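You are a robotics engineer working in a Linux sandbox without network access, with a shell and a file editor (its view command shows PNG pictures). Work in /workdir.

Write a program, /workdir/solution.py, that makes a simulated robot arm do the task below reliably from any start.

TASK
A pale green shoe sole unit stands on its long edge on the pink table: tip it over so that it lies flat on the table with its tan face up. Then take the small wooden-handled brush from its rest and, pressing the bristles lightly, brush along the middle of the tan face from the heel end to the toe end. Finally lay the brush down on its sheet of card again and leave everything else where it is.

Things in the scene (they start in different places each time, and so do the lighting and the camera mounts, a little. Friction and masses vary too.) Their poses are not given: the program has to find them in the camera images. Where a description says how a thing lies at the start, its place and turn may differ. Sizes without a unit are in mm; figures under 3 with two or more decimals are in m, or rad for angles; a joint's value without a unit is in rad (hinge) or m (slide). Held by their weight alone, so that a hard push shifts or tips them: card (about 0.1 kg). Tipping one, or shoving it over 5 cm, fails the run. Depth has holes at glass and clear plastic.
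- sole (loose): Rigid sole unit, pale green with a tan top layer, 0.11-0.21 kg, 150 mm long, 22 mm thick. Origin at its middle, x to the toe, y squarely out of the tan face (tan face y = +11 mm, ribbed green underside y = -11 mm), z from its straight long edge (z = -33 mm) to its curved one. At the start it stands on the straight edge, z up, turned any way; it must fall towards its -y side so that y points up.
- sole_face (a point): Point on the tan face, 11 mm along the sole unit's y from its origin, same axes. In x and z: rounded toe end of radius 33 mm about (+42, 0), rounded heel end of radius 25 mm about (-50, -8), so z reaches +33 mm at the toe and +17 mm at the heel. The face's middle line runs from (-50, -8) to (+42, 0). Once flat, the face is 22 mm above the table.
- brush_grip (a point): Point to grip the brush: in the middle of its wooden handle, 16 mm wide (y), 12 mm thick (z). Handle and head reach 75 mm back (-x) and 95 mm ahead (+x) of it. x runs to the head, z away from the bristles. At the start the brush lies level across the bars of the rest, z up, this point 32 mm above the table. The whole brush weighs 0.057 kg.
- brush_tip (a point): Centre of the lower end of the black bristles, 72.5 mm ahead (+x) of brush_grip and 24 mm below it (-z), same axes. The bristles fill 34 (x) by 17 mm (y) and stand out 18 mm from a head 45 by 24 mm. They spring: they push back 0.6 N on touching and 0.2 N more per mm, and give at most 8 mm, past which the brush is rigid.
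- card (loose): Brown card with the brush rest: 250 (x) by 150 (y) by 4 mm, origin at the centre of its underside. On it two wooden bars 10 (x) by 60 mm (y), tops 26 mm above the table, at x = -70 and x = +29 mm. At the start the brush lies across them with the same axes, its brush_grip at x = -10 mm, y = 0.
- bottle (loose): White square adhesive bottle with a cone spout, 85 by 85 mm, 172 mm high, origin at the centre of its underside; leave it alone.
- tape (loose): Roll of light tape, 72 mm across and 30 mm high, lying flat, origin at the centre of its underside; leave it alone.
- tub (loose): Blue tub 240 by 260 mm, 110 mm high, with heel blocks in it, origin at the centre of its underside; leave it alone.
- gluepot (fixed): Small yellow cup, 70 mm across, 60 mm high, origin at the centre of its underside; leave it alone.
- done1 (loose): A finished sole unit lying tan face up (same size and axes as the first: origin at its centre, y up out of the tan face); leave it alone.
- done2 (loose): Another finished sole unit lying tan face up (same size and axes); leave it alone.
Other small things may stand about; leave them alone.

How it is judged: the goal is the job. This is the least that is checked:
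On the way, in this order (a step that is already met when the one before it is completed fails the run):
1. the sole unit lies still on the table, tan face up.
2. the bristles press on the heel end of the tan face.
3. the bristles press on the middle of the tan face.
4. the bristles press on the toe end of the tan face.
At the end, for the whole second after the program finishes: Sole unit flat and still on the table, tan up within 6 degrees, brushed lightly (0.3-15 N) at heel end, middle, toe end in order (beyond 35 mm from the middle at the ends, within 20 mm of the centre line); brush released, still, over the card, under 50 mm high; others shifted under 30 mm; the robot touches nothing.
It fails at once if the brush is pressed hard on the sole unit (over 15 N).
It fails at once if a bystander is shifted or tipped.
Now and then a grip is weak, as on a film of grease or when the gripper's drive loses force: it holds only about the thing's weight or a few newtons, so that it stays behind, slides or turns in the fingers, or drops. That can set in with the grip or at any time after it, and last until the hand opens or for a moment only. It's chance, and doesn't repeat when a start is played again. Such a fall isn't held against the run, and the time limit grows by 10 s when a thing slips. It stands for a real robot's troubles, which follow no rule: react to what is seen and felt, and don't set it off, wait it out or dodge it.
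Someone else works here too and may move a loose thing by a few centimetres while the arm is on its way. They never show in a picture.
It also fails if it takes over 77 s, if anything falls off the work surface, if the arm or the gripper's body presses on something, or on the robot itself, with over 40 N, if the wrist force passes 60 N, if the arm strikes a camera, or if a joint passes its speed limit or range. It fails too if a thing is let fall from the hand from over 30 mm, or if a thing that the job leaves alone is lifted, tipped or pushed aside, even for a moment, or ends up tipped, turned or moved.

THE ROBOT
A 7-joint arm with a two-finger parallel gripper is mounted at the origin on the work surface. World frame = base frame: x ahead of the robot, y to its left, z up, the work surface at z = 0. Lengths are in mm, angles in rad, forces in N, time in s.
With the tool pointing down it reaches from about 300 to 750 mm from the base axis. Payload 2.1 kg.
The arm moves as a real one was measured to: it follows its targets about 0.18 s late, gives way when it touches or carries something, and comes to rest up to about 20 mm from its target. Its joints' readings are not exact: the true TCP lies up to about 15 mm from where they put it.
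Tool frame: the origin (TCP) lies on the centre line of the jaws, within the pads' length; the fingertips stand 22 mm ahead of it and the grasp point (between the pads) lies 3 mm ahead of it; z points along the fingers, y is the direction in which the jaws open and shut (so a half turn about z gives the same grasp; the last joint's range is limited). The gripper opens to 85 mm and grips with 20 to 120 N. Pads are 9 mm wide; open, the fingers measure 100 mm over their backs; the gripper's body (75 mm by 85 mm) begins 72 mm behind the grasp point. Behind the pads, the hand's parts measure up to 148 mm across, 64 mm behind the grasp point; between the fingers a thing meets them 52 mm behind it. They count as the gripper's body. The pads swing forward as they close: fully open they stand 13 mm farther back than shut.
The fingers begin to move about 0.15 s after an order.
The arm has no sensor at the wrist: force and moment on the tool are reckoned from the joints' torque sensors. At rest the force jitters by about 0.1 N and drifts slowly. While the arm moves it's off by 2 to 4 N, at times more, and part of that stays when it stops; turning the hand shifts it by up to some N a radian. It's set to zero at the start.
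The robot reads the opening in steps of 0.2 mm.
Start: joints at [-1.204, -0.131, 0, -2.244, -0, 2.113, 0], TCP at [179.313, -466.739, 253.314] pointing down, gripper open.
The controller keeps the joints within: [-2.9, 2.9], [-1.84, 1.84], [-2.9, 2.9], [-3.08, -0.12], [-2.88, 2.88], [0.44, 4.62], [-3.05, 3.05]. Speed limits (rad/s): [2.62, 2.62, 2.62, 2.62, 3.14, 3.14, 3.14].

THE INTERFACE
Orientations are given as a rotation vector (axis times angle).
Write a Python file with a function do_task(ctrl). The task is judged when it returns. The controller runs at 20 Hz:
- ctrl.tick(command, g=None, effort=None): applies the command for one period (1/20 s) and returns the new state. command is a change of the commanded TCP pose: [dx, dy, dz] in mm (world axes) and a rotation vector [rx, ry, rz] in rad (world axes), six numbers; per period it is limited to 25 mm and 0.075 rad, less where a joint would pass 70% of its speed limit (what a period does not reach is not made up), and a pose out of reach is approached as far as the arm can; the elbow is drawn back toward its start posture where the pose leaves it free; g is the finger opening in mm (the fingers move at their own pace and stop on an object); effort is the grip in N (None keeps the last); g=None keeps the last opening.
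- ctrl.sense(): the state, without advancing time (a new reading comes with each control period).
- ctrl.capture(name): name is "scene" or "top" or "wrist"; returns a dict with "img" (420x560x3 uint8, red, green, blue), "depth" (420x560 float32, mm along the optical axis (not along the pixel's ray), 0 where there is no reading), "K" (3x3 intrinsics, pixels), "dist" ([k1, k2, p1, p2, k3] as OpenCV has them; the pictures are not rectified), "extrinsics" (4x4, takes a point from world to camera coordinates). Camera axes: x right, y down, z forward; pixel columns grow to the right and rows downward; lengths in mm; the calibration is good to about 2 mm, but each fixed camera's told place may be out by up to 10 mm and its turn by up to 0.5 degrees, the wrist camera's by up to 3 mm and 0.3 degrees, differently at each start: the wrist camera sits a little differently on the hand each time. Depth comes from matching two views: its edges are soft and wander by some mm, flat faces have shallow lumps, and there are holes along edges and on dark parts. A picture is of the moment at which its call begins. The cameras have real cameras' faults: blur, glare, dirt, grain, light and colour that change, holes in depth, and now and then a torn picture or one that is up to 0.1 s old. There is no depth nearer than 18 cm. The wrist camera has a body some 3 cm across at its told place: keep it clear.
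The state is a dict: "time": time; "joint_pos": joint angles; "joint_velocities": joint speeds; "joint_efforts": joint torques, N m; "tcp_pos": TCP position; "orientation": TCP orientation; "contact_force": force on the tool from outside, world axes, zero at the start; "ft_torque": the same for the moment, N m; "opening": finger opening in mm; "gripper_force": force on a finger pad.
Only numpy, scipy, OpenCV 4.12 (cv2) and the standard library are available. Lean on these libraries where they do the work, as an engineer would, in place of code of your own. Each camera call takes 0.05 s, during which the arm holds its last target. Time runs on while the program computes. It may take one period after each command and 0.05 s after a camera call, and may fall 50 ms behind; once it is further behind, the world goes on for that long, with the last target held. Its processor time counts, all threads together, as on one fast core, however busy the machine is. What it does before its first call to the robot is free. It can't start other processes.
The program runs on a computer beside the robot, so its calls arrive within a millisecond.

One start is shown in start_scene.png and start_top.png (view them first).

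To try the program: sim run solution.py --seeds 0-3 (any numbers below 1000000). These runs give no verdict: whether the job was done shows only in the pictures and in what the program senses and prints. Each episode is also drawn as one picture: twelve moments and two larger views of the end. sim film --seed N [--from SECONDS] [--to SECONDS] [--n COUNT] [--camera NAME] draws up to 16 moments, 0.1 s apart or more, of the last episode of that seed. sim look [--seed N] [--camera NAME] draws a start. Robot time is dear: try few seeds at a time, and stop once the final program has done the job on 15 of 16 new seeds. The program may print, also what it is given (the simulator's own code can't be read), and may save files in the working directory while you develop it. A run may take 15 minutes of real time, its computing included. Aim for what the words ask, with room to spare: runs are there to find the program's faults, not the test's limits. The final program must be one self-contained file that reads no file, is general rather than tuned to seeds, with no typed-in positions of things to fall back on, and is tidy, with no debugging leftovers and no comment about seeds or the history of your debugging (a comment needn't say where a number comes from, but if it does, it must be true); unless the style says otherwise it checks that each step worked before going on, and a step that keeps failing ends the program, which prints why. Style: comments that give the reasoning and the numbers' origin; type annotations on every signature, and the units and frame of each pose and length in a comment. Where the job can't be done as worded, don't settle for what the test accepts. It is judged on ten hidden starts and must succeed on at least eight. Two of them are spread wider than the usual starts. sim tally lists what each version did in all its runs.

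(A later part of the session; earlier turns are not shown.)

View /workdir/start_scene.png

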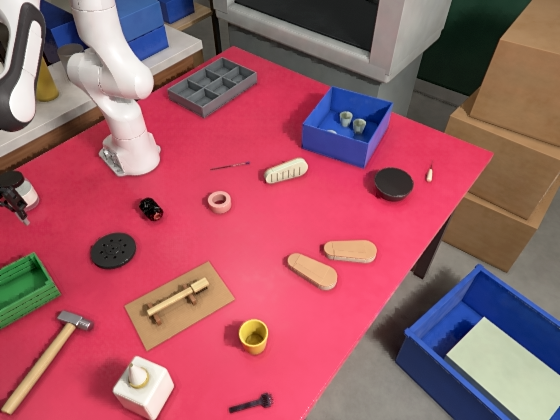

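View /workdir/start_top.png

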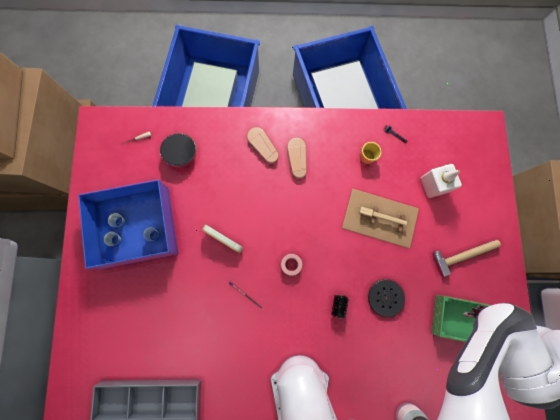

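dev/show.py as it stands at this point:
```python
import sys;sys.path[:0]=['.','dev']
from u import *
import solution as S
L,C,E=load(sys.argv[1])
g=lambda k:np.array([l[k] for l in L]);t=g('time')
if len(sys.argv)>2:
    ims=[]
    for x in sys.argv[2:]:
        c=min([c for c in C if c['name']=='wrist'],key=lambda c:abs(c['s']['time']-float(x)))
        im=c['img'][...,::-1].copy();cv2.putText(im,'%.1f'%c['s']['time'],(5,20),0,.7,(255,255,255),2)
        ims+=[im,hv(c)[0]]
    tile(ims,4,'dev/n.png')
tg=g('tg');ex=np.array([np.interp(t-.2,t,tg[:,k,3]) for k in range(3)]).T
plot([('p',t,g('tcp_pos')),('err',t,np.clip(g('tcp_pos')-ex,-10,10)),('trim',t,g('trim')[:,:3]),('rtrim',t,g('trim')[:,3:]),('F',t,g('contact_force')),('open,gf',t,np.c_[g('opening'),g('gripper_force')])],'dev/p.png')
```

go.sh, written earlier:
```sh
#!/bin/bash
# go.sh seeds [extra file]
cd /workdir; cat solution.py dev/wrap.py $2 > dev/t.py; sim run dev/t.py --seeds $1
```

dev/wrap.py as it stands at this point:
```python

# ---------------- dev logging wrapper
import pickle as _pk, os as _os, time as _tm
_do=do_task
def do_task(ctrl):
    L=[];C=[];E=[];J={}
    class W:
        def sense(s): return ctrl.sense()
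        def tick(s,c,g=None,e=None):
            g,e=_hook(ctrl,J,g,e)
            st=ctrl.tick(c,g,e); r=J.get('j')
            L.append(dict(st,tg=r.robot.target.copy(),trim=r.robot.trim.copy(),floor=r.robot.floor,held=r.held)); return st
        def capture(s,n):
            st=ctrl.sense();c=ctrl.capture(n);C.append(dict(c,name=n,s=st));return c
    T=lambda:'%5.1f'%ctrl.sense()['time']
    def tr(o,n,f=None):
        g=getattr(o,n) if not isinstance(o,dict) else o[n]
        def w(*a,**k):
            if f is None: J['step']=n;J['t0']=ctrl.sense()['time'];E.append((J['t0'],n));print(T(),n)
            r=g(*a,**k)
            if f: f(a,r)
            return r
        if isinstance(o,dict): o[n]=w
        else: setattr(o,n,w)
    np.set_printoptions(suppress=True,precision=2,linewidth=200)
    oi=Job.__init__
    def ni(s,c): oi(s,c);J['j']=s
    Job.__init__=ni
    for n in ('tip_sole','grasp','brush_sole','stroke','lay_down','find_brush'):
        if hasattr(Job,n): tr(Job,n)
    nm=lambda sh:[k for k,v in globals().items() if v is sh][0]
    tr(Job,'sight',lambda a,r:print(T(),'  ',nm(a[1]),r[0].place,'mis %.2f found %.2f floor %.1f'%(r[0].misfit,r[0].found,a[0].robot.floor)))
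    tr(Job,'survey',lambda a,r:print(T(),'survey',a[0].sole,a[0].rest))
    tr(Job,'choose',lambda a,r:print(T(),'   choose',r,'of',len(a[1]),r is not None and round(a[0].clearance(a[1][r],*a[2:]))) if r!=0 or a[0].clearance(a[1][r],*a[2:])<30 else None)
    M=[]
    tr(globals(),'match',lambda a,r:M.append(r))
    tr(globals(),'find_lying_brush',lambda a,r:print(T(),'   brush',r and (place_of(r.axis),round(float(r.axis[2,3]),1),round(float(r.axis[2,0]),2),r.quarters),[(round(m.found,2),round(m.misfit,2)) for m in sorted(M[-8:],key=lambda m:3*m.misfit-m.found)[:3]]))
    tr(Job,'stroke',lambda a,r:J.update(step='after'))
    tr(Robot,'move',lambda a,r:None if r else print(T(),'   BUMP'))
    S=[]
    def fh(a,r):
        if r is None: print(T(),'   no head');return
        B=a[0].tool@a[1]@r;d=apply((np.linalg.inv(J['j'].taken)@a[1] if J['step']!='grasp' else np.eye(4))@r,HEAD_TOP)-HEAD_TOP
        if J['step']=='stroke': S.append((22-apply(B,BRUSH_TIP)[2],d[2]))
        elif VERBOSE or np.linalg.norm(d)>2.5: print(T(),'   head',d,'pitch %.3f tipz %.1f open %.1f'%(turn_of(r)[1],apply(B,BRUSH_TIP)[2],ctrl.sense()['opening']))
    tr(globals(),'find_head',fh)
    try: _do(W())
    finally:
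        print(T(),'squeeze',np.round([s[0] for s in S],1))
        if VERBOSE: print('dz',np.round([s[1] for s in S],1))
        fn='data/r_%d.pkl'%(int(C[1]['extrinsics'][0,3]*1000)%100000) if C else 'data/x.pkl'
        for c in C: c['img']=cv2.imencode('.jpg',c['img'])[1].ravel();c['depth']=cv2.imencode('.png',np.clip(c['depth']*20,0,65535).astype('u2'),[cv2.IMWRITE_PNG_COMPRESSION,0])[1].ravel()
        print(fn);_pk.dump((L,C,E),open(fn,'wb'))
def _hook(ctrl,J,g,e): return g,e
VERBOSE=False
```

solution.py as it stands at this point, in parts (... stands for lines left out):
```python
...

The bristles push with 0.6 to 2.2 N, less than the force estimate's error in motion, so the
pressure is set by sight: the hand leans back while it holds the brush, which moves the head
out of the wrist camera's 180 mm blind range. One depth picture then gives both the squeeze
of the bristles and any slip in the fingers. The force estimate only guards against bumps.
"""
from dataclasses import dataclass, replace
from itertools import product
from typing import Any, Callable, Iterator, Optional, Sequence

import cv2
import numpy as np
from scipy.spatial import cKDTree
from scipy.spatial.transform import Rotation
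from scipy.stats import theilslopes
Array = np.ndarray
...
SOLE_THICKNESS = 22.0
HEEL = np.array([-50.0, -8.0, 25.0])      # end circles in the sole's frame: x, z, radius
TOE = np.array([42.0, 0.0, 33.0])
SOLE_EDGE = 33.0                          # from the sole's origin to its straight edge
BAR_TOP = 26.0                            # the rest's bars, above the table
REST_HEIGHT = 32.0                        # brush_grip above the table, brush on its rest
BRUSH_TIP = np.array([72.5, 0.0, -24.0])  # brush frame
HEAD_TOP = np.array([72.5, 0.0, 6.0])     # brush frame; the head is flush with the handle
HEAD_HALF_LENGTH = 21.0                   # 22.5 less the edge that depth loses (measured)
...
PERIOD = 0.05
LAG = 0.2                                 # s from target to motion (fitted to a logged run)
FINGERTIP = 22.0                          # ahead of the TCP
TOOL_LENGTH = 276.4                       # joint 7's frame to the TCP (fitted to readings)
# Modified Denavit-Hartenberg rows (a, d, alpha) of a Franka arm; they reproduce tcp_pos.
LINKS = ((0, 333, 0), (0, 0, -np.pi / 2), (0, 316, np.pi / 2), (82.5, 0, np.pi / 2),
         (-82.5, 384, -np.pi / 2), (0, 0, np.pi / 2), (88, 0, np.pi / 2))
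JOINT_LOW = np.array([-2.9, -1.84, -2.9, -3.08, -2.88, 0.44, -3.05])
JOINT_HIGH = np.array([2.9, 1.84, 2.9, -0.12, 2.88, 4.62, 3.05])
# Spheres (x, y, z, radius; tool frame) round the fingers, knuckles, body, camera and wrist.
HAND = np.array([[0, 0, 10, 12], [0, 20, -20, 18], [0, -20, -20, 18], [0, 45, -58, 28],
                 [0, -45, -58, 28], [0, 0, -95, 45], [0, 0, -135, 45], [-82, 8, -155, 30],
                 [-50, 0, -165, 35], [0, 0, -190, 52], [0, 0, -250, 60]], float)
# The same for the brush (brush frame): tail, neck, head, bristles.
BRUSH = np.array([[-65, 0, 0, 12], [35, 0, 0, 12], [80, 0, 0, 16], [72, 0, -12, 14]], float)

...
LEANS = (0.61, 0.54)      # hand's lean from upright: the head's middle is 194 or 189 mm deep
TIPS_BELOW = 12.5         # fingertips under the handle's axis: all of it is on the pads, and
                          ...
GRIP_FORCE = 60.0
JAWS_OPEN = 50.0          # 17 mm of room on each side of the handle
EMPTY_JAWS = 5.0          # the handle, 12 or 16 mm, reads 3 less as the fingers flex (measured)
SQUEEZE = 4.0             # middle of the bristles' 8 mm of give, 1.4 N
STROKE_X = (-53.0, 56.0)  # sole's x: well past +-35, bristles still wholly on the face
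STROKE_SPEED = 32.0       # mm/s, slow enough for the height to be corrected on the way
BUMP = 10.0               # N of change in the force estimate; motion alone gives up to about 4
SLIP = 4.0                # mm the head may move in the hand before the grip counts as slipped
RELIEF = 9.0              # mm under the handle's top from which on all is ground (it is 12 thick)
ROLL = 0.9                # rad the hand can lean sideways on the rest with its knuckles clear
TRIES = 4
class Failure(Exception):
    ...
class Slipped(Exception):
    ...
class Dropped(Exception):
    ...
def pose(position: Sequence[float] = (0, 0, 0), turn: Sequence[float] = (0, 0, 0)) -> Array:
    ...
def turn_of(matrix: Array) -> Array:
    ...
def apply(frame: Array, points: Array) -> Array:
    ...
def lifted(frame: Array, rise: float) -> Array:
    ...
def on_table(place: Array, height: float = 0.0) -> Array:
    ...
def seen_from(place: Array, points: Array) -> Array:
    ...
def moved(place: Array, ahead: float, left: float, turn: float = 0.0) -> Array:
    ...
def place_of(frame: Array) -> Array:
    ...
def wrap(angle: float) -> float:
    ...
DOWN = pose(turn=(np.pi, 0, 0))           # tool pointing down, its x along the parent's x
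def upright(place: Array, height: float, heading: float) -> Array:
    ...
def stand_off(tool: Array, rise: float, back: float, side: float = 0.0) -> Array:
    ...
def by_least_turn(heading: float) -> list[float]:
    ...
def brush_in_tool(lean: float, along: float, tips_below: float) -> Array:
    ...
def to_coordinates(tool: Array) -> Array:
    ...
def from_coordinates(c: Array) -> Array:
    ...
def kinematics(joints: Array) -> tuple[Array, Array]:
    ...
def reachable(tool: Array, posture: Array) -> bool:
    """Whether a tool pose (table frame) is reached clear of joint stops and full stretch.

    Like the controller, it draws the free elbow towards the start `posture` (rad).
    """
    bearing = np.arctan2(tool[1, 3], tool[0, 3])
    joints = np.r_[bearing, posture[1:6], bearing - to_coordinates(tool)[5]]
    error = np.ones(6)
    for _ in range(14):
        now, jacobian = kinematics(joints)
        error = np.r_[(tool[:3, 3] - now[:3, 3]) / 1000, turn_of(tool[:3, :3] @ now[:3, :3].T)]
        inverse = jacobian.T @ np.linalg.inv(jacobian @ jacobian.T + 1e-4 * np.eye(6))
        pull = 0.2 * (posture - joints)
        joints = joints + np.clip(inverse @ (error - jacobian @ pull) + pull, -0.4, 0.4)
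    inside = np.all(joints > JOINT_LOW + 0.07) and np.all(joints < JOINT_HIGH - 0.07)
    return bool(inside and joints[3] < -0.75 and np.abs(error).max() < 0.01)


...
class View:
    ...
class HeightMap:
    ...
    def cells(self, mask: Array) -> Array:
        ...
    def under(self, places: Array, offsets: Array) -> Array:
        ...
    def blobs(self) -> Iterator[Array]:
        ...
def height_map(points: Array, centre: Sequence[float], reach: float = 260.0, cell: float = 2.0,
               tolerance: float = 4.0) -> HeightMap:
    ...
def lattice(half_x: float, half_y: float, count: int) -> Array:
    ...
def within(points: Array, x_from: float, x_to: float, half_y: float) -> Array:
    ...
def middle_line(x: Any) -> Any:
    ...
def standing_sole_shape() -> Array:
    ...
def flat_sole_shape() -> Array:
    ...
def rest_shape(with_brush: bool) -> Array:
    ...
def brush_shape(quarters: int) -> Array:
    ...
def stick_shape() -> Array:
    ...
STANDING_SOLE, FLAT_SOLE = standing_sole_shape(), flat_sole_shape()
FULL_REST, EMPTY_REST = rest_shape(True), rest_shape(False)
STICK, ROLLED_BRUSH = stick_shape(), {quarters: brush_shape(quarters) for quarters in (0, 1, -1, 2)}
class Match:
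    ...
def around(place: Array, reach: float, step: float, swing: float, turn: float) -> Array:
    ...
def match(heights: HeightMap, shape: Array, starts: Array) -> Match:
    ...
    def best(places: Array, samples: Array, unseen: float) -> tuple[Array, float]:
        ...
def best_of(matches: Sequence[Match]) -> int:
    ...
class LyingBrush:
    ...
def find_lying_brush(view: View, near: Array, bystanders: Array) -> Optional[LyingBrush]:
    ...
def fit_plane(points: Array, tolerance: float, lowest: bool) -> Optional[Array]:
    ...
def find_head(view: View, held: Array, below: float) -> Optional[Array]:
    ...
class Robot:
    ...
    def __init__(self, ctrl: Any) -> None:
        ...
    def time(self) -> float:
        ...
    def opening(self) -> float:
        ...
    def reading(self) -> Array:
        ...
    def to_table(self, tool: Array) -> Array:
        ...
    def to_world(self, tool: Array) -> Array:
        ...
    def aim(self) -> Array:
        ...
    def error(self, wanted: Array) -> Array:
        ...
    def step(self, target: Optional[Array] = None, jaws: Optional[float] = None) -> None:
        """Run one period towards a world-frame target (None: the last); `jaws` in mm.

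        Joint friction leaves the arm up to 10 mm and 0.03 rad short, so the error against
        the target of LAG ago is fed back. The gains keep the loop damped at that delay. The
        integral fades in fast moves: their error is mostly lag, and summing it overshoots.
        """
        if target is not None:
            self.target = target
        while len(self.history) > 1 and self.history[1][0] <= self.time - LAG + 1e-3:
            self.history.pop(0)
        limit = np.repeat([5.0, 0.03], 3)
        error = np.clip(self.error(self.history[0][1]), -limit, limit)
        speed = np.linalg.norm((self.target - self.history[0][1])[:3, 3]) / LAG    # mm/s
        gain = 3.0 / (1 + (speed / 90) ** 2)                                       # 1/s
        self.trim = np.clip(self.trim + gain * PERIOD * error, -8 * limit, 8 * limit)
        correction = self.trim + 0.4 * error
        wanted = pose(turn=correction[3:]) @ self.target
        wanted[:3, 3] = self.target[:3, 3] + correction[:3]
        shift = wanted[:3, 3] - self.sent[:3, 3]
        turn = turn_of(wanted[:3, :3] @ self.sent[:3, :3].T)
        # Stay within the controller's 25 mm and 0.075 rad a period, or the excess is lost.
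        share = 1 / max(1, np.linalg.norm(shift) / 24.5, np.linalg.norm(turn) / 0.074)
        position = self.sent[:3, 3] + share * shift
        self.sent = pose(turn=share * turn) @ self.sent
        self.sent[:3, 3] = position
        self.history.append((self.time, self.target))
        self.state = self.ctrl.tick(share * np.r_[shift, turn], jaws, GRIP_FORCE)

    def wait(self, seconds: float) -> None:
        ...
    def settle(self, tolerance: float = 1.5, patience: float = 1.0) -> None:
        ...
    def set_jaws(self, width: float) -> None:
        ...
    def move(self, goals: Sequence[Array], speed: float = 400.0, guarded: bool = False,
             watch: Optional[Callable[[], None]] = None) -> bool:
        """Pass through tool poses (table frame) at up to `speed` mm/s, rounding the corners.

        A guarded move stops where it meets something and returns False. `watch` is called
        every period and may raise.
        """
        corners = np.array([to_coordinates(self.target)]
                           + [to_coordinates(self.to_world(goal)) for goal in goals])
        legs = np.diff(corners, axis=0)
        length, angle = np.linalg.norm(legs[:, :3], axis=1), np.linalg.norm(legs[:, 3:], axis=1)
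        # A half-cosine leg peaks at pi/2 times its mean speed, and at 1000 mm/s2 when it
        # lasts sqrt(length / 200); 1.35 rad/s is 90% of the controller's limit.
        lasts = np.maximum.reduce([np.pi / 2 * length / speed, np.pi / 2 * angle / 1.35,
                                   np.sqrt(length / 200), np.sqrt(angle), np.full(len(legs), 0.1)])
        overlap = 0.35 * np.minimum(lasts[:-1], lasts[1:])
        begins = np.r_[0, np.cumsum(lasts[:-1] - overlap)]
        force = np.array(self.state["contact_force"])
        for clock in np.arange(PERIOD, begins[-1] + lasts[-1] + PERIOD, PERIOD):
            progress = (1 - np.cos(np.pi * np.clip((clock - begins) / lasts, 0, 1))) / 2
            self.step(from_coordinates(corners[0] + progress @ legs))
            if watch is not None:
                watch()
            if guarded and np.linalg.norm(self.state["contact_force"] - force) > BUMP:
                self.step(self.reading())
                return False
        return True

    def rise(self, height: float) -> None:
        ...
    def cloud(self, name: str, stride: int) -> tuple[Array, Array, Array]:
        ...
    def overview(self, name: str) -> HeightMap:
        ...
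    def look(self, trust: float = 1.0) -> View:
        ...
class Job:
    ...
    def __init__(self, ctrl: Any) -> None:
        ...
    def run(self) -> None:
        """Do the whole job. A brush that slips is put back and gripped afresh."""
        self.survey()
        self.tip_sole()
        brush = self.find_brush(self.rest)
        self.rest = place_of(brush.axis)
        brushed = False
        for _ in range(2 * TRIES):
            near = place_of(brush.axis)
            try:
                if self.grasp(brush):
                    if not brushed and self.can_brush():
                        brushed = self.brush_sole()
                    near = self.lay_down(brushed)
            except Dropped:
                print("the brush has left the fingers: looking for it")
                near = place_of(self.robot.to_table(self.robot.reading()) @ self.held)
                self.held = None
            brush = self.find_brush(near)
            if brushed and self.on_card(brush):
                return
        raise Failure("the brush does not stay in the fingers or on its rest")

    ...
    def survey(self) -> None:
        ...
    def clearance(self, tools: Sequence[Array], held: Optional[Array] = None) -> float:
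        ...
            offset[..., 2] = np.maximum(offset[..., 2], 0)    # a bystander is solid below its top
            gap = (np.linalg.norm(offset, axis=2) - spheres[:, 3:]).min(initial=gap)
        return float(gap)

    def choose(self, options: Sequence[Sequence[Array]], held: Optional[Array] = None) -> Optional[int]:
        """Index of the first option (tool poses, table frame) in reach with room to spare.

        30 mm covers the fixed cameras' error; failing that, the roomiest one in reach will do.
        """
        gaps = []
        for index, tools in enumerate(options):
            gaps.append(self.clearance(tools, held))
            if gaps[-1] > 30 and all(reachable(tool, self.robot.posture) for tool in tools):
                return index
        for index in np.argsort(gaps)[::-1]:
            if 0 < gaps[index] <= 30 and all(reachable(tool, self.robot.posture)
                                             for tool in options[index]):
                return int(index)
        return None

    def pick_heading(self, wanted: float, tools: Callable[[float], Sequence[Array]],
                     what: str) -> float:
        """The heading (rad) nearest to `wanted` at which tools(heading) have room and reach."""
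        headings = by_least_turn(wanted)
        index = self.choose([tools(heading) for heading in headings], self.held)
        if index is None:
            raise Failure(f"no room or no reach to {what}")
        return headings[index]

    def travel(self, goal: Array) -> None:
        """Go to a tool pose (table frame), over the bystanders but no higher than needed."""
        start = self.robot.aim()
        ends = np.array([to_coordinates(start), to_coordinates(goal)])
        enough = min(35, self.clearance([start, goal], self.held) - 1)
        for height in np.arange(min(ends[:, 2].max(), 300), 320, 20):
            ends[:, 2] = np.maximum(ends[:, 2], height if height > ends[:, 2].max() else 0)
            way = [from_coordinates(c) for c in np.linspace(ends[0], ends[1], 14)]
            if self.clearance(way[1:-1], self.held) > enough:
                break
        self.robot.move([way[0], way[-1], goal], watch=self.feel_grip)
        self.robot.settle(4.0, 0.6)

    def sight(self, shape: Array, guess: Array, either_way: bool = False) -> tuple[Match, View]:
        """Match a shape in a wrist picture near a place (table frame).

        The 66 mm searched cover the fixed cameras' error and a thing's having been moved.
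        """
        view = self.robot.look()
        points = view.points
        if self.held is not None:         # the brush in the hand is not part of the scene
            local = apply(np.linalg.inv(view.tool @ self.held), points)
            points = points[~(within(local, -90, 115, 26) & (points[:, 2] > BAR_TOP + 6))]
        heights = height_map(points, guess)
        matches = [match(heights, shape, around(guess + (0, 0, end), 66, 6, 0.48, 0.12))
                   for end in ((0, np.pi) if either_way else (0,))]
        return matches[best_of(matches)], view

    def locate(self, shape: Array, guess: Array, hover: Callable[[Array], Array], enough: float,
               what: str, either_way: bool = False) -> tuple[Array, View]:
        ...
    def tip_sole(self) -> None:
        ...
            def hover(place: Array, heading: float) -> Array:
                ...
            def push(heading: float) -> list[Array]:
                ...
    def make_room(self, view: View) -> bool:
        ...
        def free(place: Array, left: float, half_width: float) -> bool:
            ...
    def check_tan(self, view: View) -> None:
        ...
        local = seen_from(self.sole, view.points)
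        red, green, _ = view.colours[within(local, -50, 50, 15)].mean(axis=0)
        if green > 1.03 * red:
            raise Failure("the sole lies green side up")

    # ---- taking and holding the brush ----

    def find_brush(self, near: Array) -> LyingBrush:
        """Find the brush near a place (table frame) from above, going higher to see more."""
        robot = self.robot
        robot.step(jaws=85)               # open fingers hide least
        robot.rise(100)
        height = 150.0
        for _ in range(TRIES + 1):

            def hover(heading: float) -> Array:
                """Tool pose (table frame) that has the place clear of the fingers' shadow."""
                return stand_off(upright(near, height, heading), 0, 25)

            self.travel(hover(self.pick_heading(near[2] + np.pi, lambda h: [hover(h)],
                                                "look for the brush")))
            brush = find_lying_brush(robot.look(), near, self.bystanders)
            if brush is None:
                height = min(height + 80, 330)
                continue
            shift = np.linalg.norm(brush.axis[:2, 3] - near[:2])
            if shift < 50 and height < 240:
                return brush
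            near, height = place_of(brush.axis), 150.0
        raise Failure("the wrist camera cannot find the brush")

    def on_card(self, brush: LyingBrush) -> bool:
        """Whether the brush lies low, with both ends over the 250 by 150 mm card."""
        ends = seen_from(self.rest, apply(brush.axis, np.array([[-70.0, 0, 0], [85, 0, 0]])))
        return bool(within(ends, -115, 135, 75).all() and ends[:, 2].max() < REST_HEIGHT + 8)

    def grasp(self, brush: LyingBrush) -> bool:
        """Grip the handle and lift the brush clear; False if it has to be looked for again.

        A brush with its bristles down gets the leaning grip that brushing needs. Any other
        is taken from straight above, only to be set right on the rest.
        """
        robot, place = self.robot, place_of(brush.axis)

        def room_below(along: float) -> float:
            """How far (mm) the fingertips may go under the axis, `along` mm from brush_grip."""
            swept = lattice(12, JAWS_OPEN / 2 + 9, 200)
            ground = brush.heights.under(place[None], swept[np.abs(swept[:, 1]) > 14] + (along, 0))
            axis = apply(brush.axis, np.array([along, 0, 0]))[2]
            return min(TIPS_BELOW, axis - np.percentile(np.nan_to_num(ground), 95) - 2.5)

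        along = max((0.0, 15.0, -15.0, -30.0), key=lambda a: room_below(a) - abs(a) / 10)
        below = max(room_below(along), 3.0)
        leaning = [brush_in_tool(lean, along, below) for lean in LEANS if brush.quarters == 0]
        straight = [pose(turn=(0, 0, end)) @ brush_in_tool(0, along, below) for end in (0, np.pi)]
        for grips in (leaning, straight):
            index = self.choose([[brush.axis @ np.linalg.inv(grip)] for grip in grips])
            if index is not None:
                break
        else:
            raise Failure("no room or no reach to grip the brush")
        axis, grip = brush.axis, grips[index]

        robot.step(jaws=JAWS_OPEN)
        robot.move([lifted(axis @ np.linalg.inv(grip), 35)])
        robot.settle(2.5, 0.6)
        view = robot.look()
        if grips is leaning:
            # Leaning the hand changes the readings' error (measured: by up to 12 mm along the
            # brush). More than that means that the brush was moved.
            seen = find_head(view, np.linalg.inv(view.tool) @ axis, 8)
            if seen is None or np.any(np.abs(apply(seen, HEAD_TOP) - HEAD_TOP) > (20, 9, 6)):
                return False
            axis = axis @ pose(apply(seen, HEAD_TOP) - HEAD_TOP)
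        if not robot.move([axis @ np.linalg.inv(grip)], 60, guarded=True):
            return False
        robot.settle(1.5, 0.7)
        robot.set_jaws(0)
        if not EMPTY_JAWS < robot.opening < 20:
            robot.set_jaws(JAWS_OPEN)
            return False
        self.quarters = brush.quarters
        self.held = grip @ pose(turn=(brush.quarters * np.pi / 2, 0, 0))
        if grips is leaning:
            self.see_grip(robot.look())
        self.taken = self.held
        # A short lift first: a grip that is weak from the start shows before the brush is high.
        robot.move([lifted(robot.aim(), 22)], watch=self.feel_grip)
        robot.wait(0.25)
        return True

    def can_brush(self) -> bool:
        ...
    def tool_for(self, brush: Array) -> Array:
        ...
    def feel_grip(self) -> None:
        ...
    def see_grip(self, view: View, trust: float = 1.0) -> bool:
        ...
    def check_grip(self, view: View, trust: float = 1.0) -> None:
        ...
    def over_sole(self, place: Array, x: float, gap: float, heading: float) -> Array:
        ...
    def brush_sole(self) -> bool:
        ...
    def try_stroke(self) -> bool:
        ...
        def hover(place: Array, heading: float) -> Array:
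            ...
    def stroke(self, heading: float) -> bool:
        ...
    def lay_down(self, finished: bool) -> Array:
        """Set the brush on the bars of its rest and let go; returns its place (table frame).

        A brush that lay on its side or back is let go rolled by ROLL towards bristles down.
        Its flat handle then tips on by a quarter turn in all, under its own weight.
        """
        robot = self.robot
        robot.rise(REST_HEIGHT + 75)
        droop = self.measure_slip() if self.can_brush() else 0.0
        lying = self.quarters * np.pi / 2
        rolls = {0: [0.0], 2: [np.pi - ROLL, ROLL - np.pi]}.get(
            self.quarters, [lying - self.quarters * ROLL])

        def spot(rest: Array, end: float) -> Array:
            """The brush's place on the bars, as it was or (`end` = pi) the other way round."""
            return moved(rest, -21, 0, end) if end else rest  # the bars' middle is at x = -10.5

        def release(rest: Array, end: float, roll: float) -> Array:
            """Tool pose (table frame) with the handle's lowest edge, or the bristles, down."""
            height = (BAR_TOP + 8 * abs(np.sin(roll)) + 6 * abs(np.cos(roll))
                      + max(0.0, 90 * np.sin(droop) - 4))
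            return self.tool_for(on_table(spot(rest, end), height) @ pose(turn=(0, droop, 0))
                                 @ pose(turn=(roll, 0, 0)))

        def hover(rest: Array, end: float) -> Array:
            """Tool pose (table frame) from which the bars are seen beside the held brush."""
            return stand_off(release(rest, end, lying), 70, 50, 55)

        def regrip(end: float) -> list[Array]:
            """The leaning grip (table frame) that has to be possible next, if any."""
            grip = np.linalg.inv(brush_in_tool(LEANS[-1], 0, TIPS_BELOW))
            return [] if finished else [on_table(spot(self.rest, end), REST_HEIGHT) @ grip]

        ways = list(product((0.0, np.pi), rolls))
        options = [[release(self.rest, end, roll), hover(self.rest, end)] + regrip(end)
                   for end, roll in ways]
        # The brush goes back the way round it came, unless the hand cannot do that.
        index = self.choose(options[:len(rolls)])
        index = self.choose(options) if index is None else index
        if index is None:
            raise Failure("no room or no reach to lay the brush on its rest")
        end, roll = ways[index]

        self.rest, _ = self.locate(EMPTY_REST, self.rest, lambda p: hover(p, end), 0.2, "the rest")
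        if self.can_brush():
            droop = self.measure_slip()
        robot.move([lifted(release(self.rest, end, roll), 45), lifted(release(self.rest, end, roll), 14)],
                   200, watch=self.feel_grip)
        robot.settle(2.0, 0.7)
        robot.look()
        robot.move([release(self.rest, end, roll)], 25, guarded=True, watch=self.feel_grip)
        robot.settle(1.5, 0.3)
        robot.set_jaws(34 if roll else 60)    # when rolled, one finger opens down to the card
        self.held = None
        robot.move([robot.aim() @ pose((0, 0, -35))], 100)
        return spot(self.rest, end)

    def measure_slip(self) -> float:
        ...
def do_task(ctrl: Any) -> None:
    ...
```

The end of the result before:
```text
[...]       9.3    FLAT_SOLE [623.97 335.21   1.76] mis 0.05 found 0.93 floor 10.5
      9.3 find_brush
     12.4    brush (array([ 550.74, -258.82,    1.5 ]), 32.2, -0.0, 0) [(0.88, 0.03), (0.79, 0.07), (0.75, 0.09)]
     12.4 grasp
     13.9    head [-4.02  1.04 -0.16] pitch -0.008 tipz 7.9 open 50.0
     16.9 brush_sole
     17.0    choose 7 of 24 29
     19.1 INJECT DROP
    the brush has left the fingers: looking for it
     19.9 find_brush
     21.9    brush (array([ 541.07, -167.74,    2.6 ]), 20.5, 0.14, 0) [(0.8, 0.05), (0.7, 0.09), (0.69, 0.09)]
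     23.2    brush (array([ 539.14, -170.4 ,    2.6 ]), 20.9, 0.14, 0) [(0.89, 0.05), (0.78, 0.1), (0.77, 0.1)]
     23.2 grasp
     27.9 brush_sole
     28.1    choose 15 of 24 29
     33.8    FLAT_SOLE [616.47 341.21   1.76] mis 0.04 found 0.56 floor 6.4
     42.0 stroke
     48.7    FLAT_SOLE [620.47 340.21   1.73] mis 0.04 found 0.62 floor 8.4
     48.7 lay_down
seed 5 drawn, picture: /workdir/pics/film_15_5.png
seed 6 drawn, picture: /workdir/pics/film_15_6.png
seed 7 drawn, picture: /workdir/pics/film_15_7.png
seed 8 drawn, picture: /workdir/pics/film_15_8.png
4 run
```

```bash
cd /workdir; python3 dev/show.py data/r_29911.pkl 31.7 33.1 34.1 35.6; sim film --seed 8 --from 26 --to 54.6 --n 16; sim film --seed 5 --from 29 --to 32 --n 8
```

View /workdir/dev/n.png

View /workdir/pics/film_15_8.png

```text
picture: /workdir/pics/part_1_8.png
picture: /workdir/pics/part_2_5.png
```

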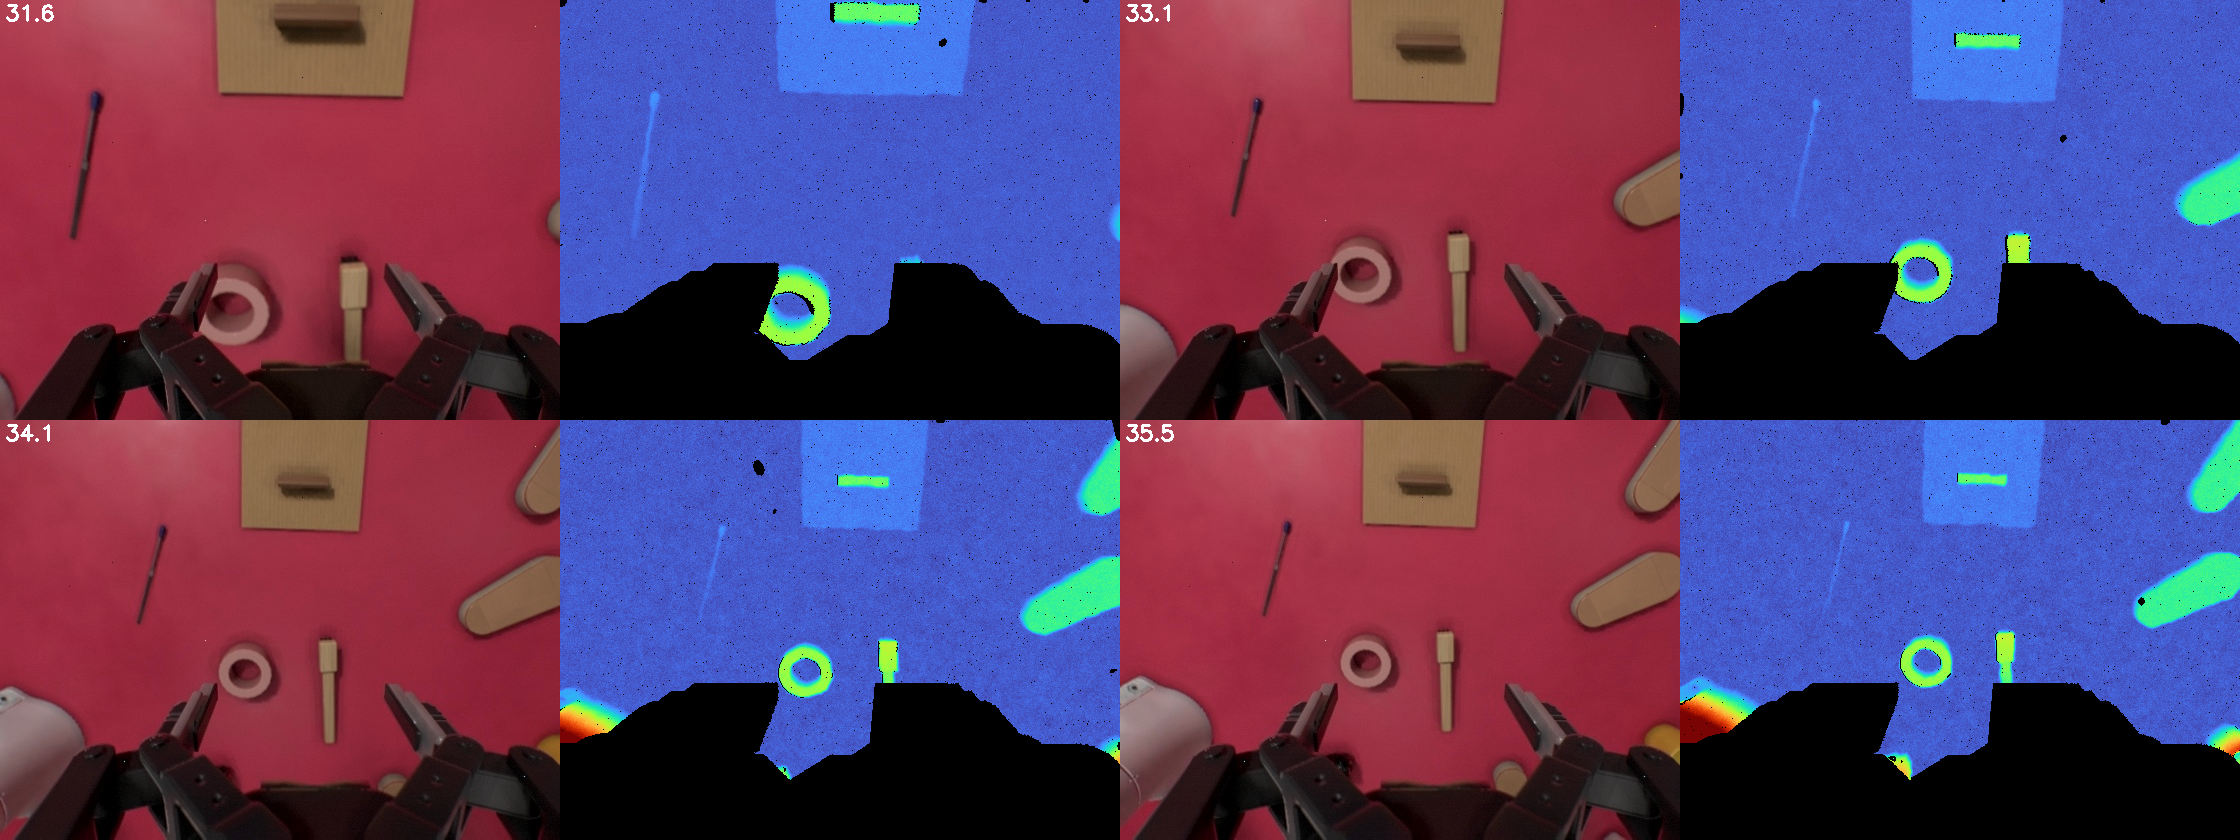

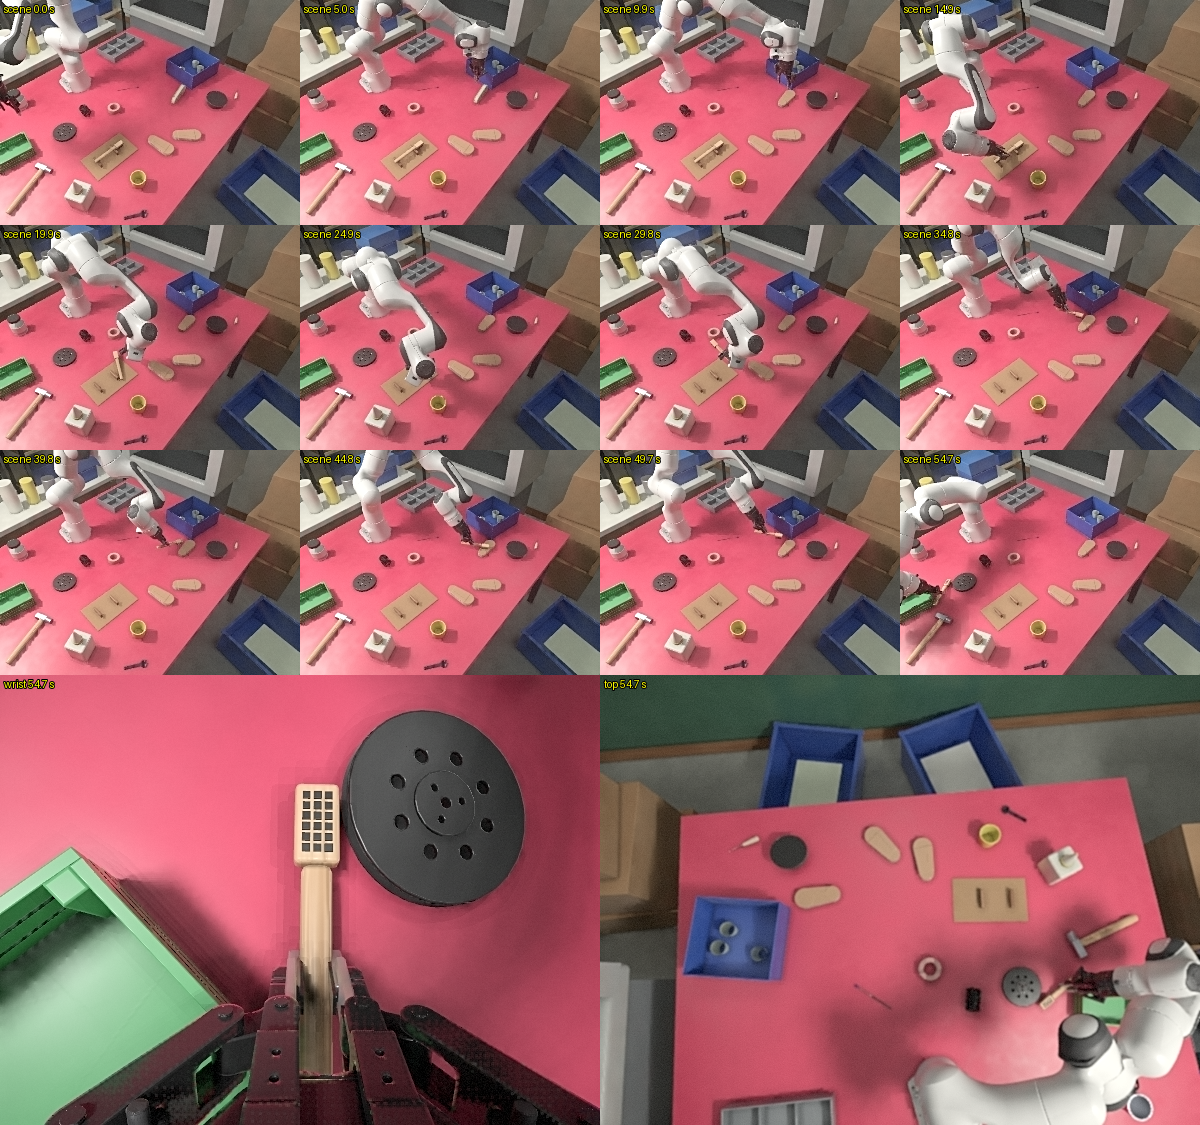

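```bash
cd /workdir; python3 - <<'E'
s=open('solution.py').read()
def rep(a,b):
    global s
    assert s.count(a)==1,(s.count(a),a)
    s=s.replace(a,b)
rep('''# Spheres (x, y, z, radius; tool''','''JOINT_SPEED = np.array([2.62, 2.62, 2.62, 2.62, 3.14, 3.14, 3.14])    # limits, rad/s
# Spheres (x, y, z, radius; tool''')
rep('''    error = np.ones(6)
''','''    if abs(joints[6]) > 2.85:             # nearer to pi, to_coordinates might unwrap either way
        return False
''')
rep('''        limit = np.repeat([5.0, 0.03], 3)
        error = np.clip(self.error(self.history[0][1]), -limit, limit)
''','''        error = self.error(self.history[0][1])
        if np.linalg.norm(error[:3]) > 70 or np.linalg.norm(error[3:]) > 0.35:
            raise Failure("the arm does not follow its targets")
        limit = np.repeat([5.0, 0.03], 3)
        error = np.clip(error, -limit, limit)
''')
rep('''        force = np.array(self.state["contact_force"])
        for clock in np.arange(PERIOD, begins[-1] + lasts[-1] + PERIOD, PERIOD):
            progress = (1 - np.cos(np.pi * np.clip((clock - begins) / lasts, 0, 1))) / 2
            self.step(from_coordinates(corners[0] + progress @ legs))
''','''
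        def path(clock: float) -> Array:
            """Tool pose (world frame) `clock` s into the move."""
            progress = (1 - np.cos(np.pi * np.clip((clock - begins) / lasts, 0, 1))) / 2
            return from_coordinates(corners[0] + progress @ legs)

        clock, force = 0.0, np.array(self.state["contact_force"])
        while clock < begins[-1] + lasts[-1]:
            # The controller drops what would take a joint past 70% of its speed limit. The
            # clock is slowed to keep to 52%, which leaves room for the elbow and the feedback.
            ahead = path(clock + PERIOD)
            twist = np.r_[(ahead - self.target)[:3, 3] / 1000,
                          turn_of(ahead[:3, :3] @ self.target[:3, :3].T)] / PERIOD
            rates = np.linalg.pinv(kinematics(self.state["joint_pos"])[1], 1e-2) @ twist
            clock += PERIOD / max(1.0, np.abs(rates / (0.52 * JOINT_SPEED)).max())
            self.step(path(clock))
''')
a=s.index("        30 mm covers the fixed cameras' error; failing");b=s.index("    def pick_heading")
s=s[:a]+'''        30 mm covers the fixed cameras' error; less will do only if no option has that much.
        """

        @cache
        def gap(index: int) -> float:
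            """An option's clearance (mm), worked out once."""
            return self.clearance(options[index], held)

        @cache
        def in_reach(index: int) -> bool:
            """Whether all of an option's poses can be reached, worked out once."""
            return all(reachable(tool, self.robot.posture) for tool in options[index])

        return next((index for room in (30, 20, 12, 6, 0) for index in range(len(options))
                     if gap(index) > room and in_reach(index)), None)

'''+s[b:]
rep("from itertools import product","from functools import cache\nfrom itertools import product")
a=s.index("        start = self.robot.aim()\n        ends");b=s.index("    def sight(")
s=s[:a]+'''        start = self.robot.aim()
        ends = np.array([to_coordinates(start), to_coordinates(goal)])
        enough = min(35, self.clearance([start, goal], self.held) - 1)
        # A short way may be a straight line. A long one is level, as it may cross the sole or
        # the rest, which every pose that it joins is above.
        direct = [0.0] if np.linalg.norm(ends[1, :2] - ends[0, :2]) < 90 else []
        for height in direct + [ends[:, 2].max() + rise for rise in range(0, 161, 20)]:
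            ends[:, 2] = np.maximum(ends[:, 2], height)
            way = [from_coordinates(c) for c in np.linspace(ends[0], ends[1], 14)]
            if self.clearance(way[1:-1], self.held) > enough:
                break
        self.robot.move([way[0], way[-1], goal] if height else [goal], watch=self.feel_grip)
        self.robot.settle(tolerance, 0.6)

'''+s[b:]
rep('''    def travel(self, goal: Array) -> None:
        """Go to a tool pose (table frame), over the bystanders but no higher than needed."""''','''    def travel(self, goal: Array, tolerance: float = 4.0) -> None:
        """Go to within `tolerance` mm of a tool pose (table frame), passing over the bystanders."""''')
rep('''        robot.move([lifted(axis @ np.linalg.inv(grip), 35)])
        robot.settle(2.5, 0.6)
''','''        self.travel(lifted(axis @ np.linalg.inv(grip), 35), 2.5)
''')
a=s.index("    def find_brush(");b=s.index("    def on_card(")
s=s[:a]+'''    def find_brush(self, near: Array) -> LyingBrush:
        """Find the brush near a place (table frame), widening the search if it is not there."""
        self.robot.step(jaws=85)          # open fingers hide least
        self.robot.rise(100)
        # From 280 mm up, the picture clear of the fingers spans about 320 by 700 mm of table.
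        for ahead, height in ((0, 150), (0, 280), (-170, 280), (170, 280), (-300, 280)):
            brush = self.look_for_brush(moved(near, ahead, 0), height)
            if brush is not None and height > 150:
                brush = self.look_for_brush(place_of(brush.axis), 150)
            if brush is not None:
                return brush
        raise Failure("the wrist camera cannot find the brush")

    def look_for_brush(self, place: Array, height: float) -> Optional[LyingBrush]:
        """Look down on a place (table frame) with the TCP `height` mm up, if it can be reached."""
        hovers = [stand_off(upright(place, height, heading), 0, 35)
                  for heading in by_least_turn(place[2] + np.pi)]
        index = self.choose([[hover] for hover in hovers])
        if index is None:
            return None
        self.travel(hovers[index])
        return (find_lying_brush(self.robot.look(), place, self.bystanders)
                or find_lying_brush(self.robot.look(), place, self.bystanders))   # a faulty picture

'''+s[b:]
rep('''                near = place_of(self.robot.to_table(self.robot.reading()) @ self.held)
''','''                near = place_of(self.robot.to_table(self.robot.history[0][1]) @ self.held)
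''')
rep('''        robot.move([lifted(release(self.rest, end, roll), 45), lifted(release(self.rest, end, roll), 14)],
                   200, watch=self.feel_grip)
        robot.settle(2.0, 0.7)
        robot.look()
        robot.move([release(self.rest, end, roll)], 25, guarded=True, watch=self.feel_grip)
''','''        down = release(self.rest, end, roll)
        robot.move([lifted(down, 45), lifted(down, 14)], 200, watch=self.feel_grip)
        robot.settle(2.0, 0.7)
        robot.look()                      # the table's height, from the hand's final attitude
        robot.move([down], 25, guarded=True, watch=self.feel_grip)
''')
open('solution.py','w').write(s)
w=open('dev/wrap.py').read()
w=w.replace("    tr(globals(),'find_lying_brush',lambda a,r:print(","    tr(globals(),'find_lying_brush',lambda a,r:(print(").replace("[:3]]))","[:3]]),M.clear()))")
w=w.replace("if r!=0 or a[0]","if a[1] and r!=0 or a[1] and a[0]")
w=w.replace("        print(T(),'squeeze'","""        tg=np.array([l['trim'] for l in L]);print('max trim',np.abs(tg).max(0))
        print(T(),'squeeze'""")
open('dev/wrap.py','w').write(w)
E
dev/go.sh 5,8,9,10 dev/drop.py
```

```text
seed 5: ran (59.53 s, 2.27 s of it while the program computed)
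  peaks (forces smoothed over 0.04 s; joint_speed as a share of its limit): {'wrist_N': 2.5, 'joint_speed': 0.71}
  printed:
      0.5 survey [ 542.  -294.5    4.8] [516.58 285.4    1.24]
      0.5 tip_sole
      3.3    STANDING_SOLE [ 553.   -300.5     4.87] mis 0.06 found 0.84 floor 8.3
      4.6    STANDING_SOLE [ 554.5  -301.      4.83] mis 0.06 found 0.54 floor 8.6
      8.7    FLAT_SOLE [ 509.06 -306.52    4.87] mis 0.05 found 0.94 floor 8.4
      8.7 find_brush
     11.9    brush (array([526.43, 292.91,   1.26]), 32.2, -0.0, 0) [(0.87, 0.03), (0.78, 0.06), (0.71, 0.09)]
     11.9 grasp
     13.5    head [-8.67 -2.85 -0.2 ] pitch 0.005 tipz 7.9 open 50.0
     16.4 brush_sole
     20.0    FLAT_SOLE [ 506.56 -306.52    4.79] mis 0.04 found 0.81 floor 6.2
     21.8 stroke
     28.6    FLAT_SOLE [ 505.56 -306.52    4.81] mis 0.04 found 0.91 floor 5.7
     28.6 lay_down
     30.0 INJECT DROP
    the brush has left the fingers: looking for it
     30.8 find_brush
     32.6    brush None [(0.91, 0.04), (0.81, 0.04), (0.15, 0.11)]
     32.7    brush None [(0.13, 0.13)]
     34.2    brush None [(0.39, 0.04), (0.38, 0.06), (0.34, 0.05)]
     34.4    brush None [(0.35, 0.04), (0.31, 0.05), (0.31, 0.05)]
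     35.9    brush (array([456.52, -87.28,   1.4 ]), 16.8, 0.13, 0) [(0.7, 0.03), (0.72, 0.05), (0.65, 0.06)]
     37.4    brush (array([456.22, -90.62,   1.39]), 15.9, 0.13, 0) [(0.87, 0.03), (0.79, 0.08), (0.8, 0.09)]
     37.4 grasp
     39.1    head [-7.35  1.87  1.25] pitch -0.008 tipz 2.0 open 50.0
     41.2    head [-0.99 -0.17 -2.84] pitch -0.001 tipz 1.2 open 15.2
     41.8 lay_down
    the brush has left the fingers: looking for it
     42.4 find_brush
     44.3    brush (array([469.12, -98.16,   1.48]), 16.1, 0.14, 0) [(0.89, 0.03), (0.8, 0.07), (0.7, 0.08)]
     44.3 grasp
     45.9    head [-5.31  1.64  0.39] pitch -0.001 tipz 2.1 open 50.0
     48.7 lay_down
     51.7    EMPTY_REST [525.93 286.41   1.26] mis 0.03 found 0.41 floor 7.7
     55.8 find_brush
     57.9    brush (array([523.16, 288.3 ,   1.29]), 32.2, -0.0, 0) [(0.87, 0.03), (0.8, 0.07), (0.75, 0.09)]
    done: sole tipped and brushed, brush back on its card
    max trim [12.78  7.07  9.4   0.09  0.05  0.03]
     57.9 squeeze [-14.4 -12.7  -9.   -1.    1.4   1.9   4.3   4.1   3.5   4.1   4.1   3.9   4.2   4.1   4.2   4.2   4.1   4.1   4.1   4.1   4.2   4.7]
    data/r_29911.pkl
seed 8: ran (73.48 s, 2.27 s of it while the program computed)
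  peaks (forces smoothed over 0.04 s; joint_speed as a share of its limit): {'wrist_N': 2.44, 'joint_speed': 0.68}; upsets: ['sole was moved 16 mm at 3.9 s']
  printed:
      0.5 survey [564.06 312.01   1.74] [ 546.8  -258.34    1.46]
      0.5 tip_sole
      5.1    STANDING_SOLE [582.06 331.51   1.75] mis 0.03 found 0.83 floor 9.0
      6.4    STANDING_SOLE [583.06 333.51   1.76] mis 0.04 found 0.84 floor 9.5
     10.5    FLAT_SOLE [624.36 337.86   1.74] mis 0.04 found 0.93 floor 10.5
     10.5 find_brush
     13.9    brush (array([ 550.49, -258.3 ,    1.5 ]), 32.2, 0.0, 0) [(0.85, 0.03), (0.78, 0.06), (0.71, 0.08)]
     13.9 grasp
     15.4    head [-5.1   0.24 -0.31] pitch -0.009 tipz 8.0 open 50.0
     18.4 brush_sole
     18.6    choose 0 of 24 21
     20.6 INJECT DROP
     21.9    FLAT_SOLE [624.86 331.86   1.75] mis 0.03 found 0.96 floor 7.1
    the brush has left the fingers: looking for it
     21.9 find_brush
     23.7    brush (array([557.98, 216.47,   1.6 ]), 15.8, 0.14, 0) [(0.85, 0.03), (0.77, 0.08), (0.7, 0.07)]
     23.7 grasp
     25.4    head [-6.06  0.25  0.9 ] pitch -0.004 tipz 2.2 open 50.0
     28.2 brush_sole
     28.3    choose 0 of 24 25
     30.0    FLAT_SOLE [623.86 332.36   1.75] mis 0.03 found 0.95 floor 7.2
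     31.6 stroke
     36.5    no head
     36.6    no head
    the brush has moved in the fingers: putting it back for a new grip
     36.7 lay_down
     40.2    EMPTY_REST [ 548.49 -260.8     1.5 ] mis 0.03 found 0.60 floor 5.4
     44.3 find_brush
     46.3    brush (array([ 548.34, -253.28,    1.49]), 32.3, 0.0, 0) [(0.87, 0.03), (0.79, 0.06), (0.68, 0.08)]
     46.3 grasp
     47.8    head [-5.91  0.28 -0.31] pitch -0.007 tipz 8.0 open 50.0
     50.9 brush_sole
     51.0    choose 0 of 24 24
     54.3    FLAT_SOLE [624.36 332.36   1.74] mis 0.03 found 0.94 floor 7.0
     56.0 stroke
     62.8    FLAT_SOLE [624.86 332.36   1.74] mis 0.03 found 0.87 floor 7.2
     62.8 lay_down
     65.8    EMPTY_REST [ 549.49 -260.8     1.51] mis 0.04 found 0.57 floor 5.4
     69.7 find_brush
     71.7    brush (array([ 549.34, -254.28,    1.5 ]), 32.2, 0.0, 0) [(0.87, 0.03), (0.74, 0.07), (0.68, 0.08)]
    done: sole tipped and brushed, brush back on its card
    max trim [11.01  7.88 10.97  0.04  0.03  0.03]
     71.7 squeeze [-12.6 -12.5 -12.   -0.9   1.5   1.2   3.    3.    2.9   3.7   3.6   3.9   4.2   4.2   4.4   4.5   4.2   4.2   4.4 -13.1 -13.7 -10.3  -1.9   1.8   2.    3.5   4.1   4.1   4.4   4.2   4.3   4.3   4.2
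       4.2   4.3   4.3   4.3   4.2   4.1   4.1   4.3]
    data/r_15260.pkl
seed 9: ran (46.11 s, 1.51 s of it while the program computed)
  peaks (forces smoothed over 0.04 s; joint_speed as a share of its limit): {'wrist_N': 2.12, 'joint_speed': 0.45}; upsets: ['sole was moved 22 mm at 2.5 s']
  printed:
      0.5 survey [525.4 -86.3   1.7] [664.12 274.77   1.87]
      0.5 tip_sole
      3.8    STANDING_SOLE [ 505.4  -106.3     1.71] mis 0.06 found 0.85 floor 9.8
      5.1    STANDING_SOLE [ 506.4  -102.3     1.72] mis 0.07 found 0.65 floor 9.1
      9.4    FLAT_SOLE [ 547.96 -100.08    1.74] mis 0.04 found 0.94 floor 10.4
      9.4 find_brush
     11.8    brush (array([658.64, 269.91,   1.92]), 32.1, 0.0, 0) [(0.83, 0.02), (0.75, 0.06), (0.71, 0.08)]
     11.8 grasp
     13.3    head [-5.54 -1.42 -0.29] pitch -0.005 tipz 7.8 open 50.0
     16.3 brush_sole
     19.3    FLAT_SOLE [ 545.96 -101.08    1.72] mis 0.03 found 0.85 floor 6.2
     21.0 stroke
     27.8    FLAT_SOLE [ 545.96 -100.08    1.72] mis 0.03 found 0.86 floor 6.1
     27.8 lay_down
     29.2 INJECT DROP
     30.6    EMPTY_REST [659.64 264.91   1.91] mis 0.03 found 0.57 floor 7.5
    the brush has left the fingers: looking for it
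     30.6 find_brush
     32.1    brush (array([589.76, 143.06,   1.9 ]), 15.0, 0.14, 0) [(0.83, 0.03), (0.76, 0.07), (0.74, 0.07)]
     32.1 grasp
     33.7    head [-4.25  1.96  1.42] pitch -0.007 tipz 2.0 open 50.0
     36.5 lay_down
     38.5    EMPTY_REST [660.64 265.91   1.91] mis 0.03 found 0.38 floor 7.7
     42.5 find_brush
     44.6    brush (array([656.92, 266.96,   1.92]), 32.1, -0.0, 0) [(0.87, 0.03), (0.79, 0.06), (0.74, 0.09)]
    done: sole tipped and brushed, brush back on its card
    max trim [ 9.09  6.92 11.78  0.04  0.02  0.03]
     44.6 squeeze [-13.  -13.5  -6.8   0.1   0.7   3.1   3.8   3.6   3.7   3.5   3.9   4.2   4.2   4.6   4.3   4.1   4.1   4.    3.9   3.9   4.    3.8]
    data/r_3451.pkl
seed 10: ran (47.98 s, 1.48 s of it while the program computed)
  peaks (forces smoothed over 0.04 s; joint_speed as a share of its limit): {'wrist_N': 3.56, 'joint_speed': 0.52}
  printed:
      0.5 survey [502.77 255.81   4.11] [ 552.35 -262.04    1.84]
      0.5 tip_sole
      4.8    STANDING_SOLE [506.77 252.31   4.14] mis 0.06 found 0.82 floor 7.2
      5.8    STANDING_SOLE [506.77 252.81   4.15] mis 0.06 found 0.85 floor 7.3
     10.1    FLAT_SOLE [471.24 278.08   4.15] mis 0.03 found 0.92 floor 7.6
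     10.1 find_brush
     12.9    brush (array([ 556.7 , -273.63,    1.86]), 32.0, 0.0, 0) [(0.87, 0.03), (0.78, 0.07), (0.68, 0.08)]
     12.9 grasp
     12.9    choose 1 of 2 37
     17.3 brush_sole
     19.6 INJECT DROP
     20.1    FLAT_SOLE [469.24 270.58   4.15] mis 0.04 found 0.95 floor 4.4
     20.1    no head
     20.2    no head
    the brush has moved in the fingers: putting it back for a new grip
     20.3 lay_down
    the brush has left the fingers: looking for it
     20.5 find_brush
     22.3    brush (array([545.76, 174.14,   1.63]), 16.6, 0.13, 0) [(0.88, 0.03), (0.82, 0.08), (0.8, 0.07)]
     22.3 grasp
     23.9    head [-4.76  0.53  0.6 ] pitch -0.009 tipz 2.1 open 50.0
     26.7 brush_sole
     29.0    FLAT_SOLE [469.74 277.58   4.17] mis 0.04 found 0.72 floor 4.2
     30.8 stroke
     37.6    FLAT_SOLE [471.74 279.58   4.17] mis 0.04 found 0.67 floor 4.3
     37.6 lay_down
     37.9    choose 0 of 1 24
     40.5    EMPTY_REST [ 554.7  -271.13    1.84] mis 0.04 found 0.62 floor 4.3
     44.3 find_brush
     46.4    brush (array([ 553.07, -267.34,    1.82]), 32.1, -0.0, 0) [(0.89, 0.03), (0.76, 0.06), (0.78, 0.1)]
    done: sole tipped and brushed, brush back on its card
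    max trim [11.29  6.13 11.46  0.04  0.03  0.03]
     46.4 squeeze [-11.5 -11.8  -5.1  -1.2   0.3   1.5   2.3   3.9   6.4   6.1   5.3   5.8   5.2   4.6   4.5   4.2   4.    3.9   3.8   3.8   3.8   3.4]
    data/r_51683.pkl
seed 5 drawn, picture: /workdir/pics/film_19_5.png
seed 8 drawn, picture: /workdir/pics/film_19_8.png
seed 9 drawn, picture: /workdir/pics/film_19_9.png
seed 10 drawn, picture: /workdir/pics/film_19_10.png
4 run
```

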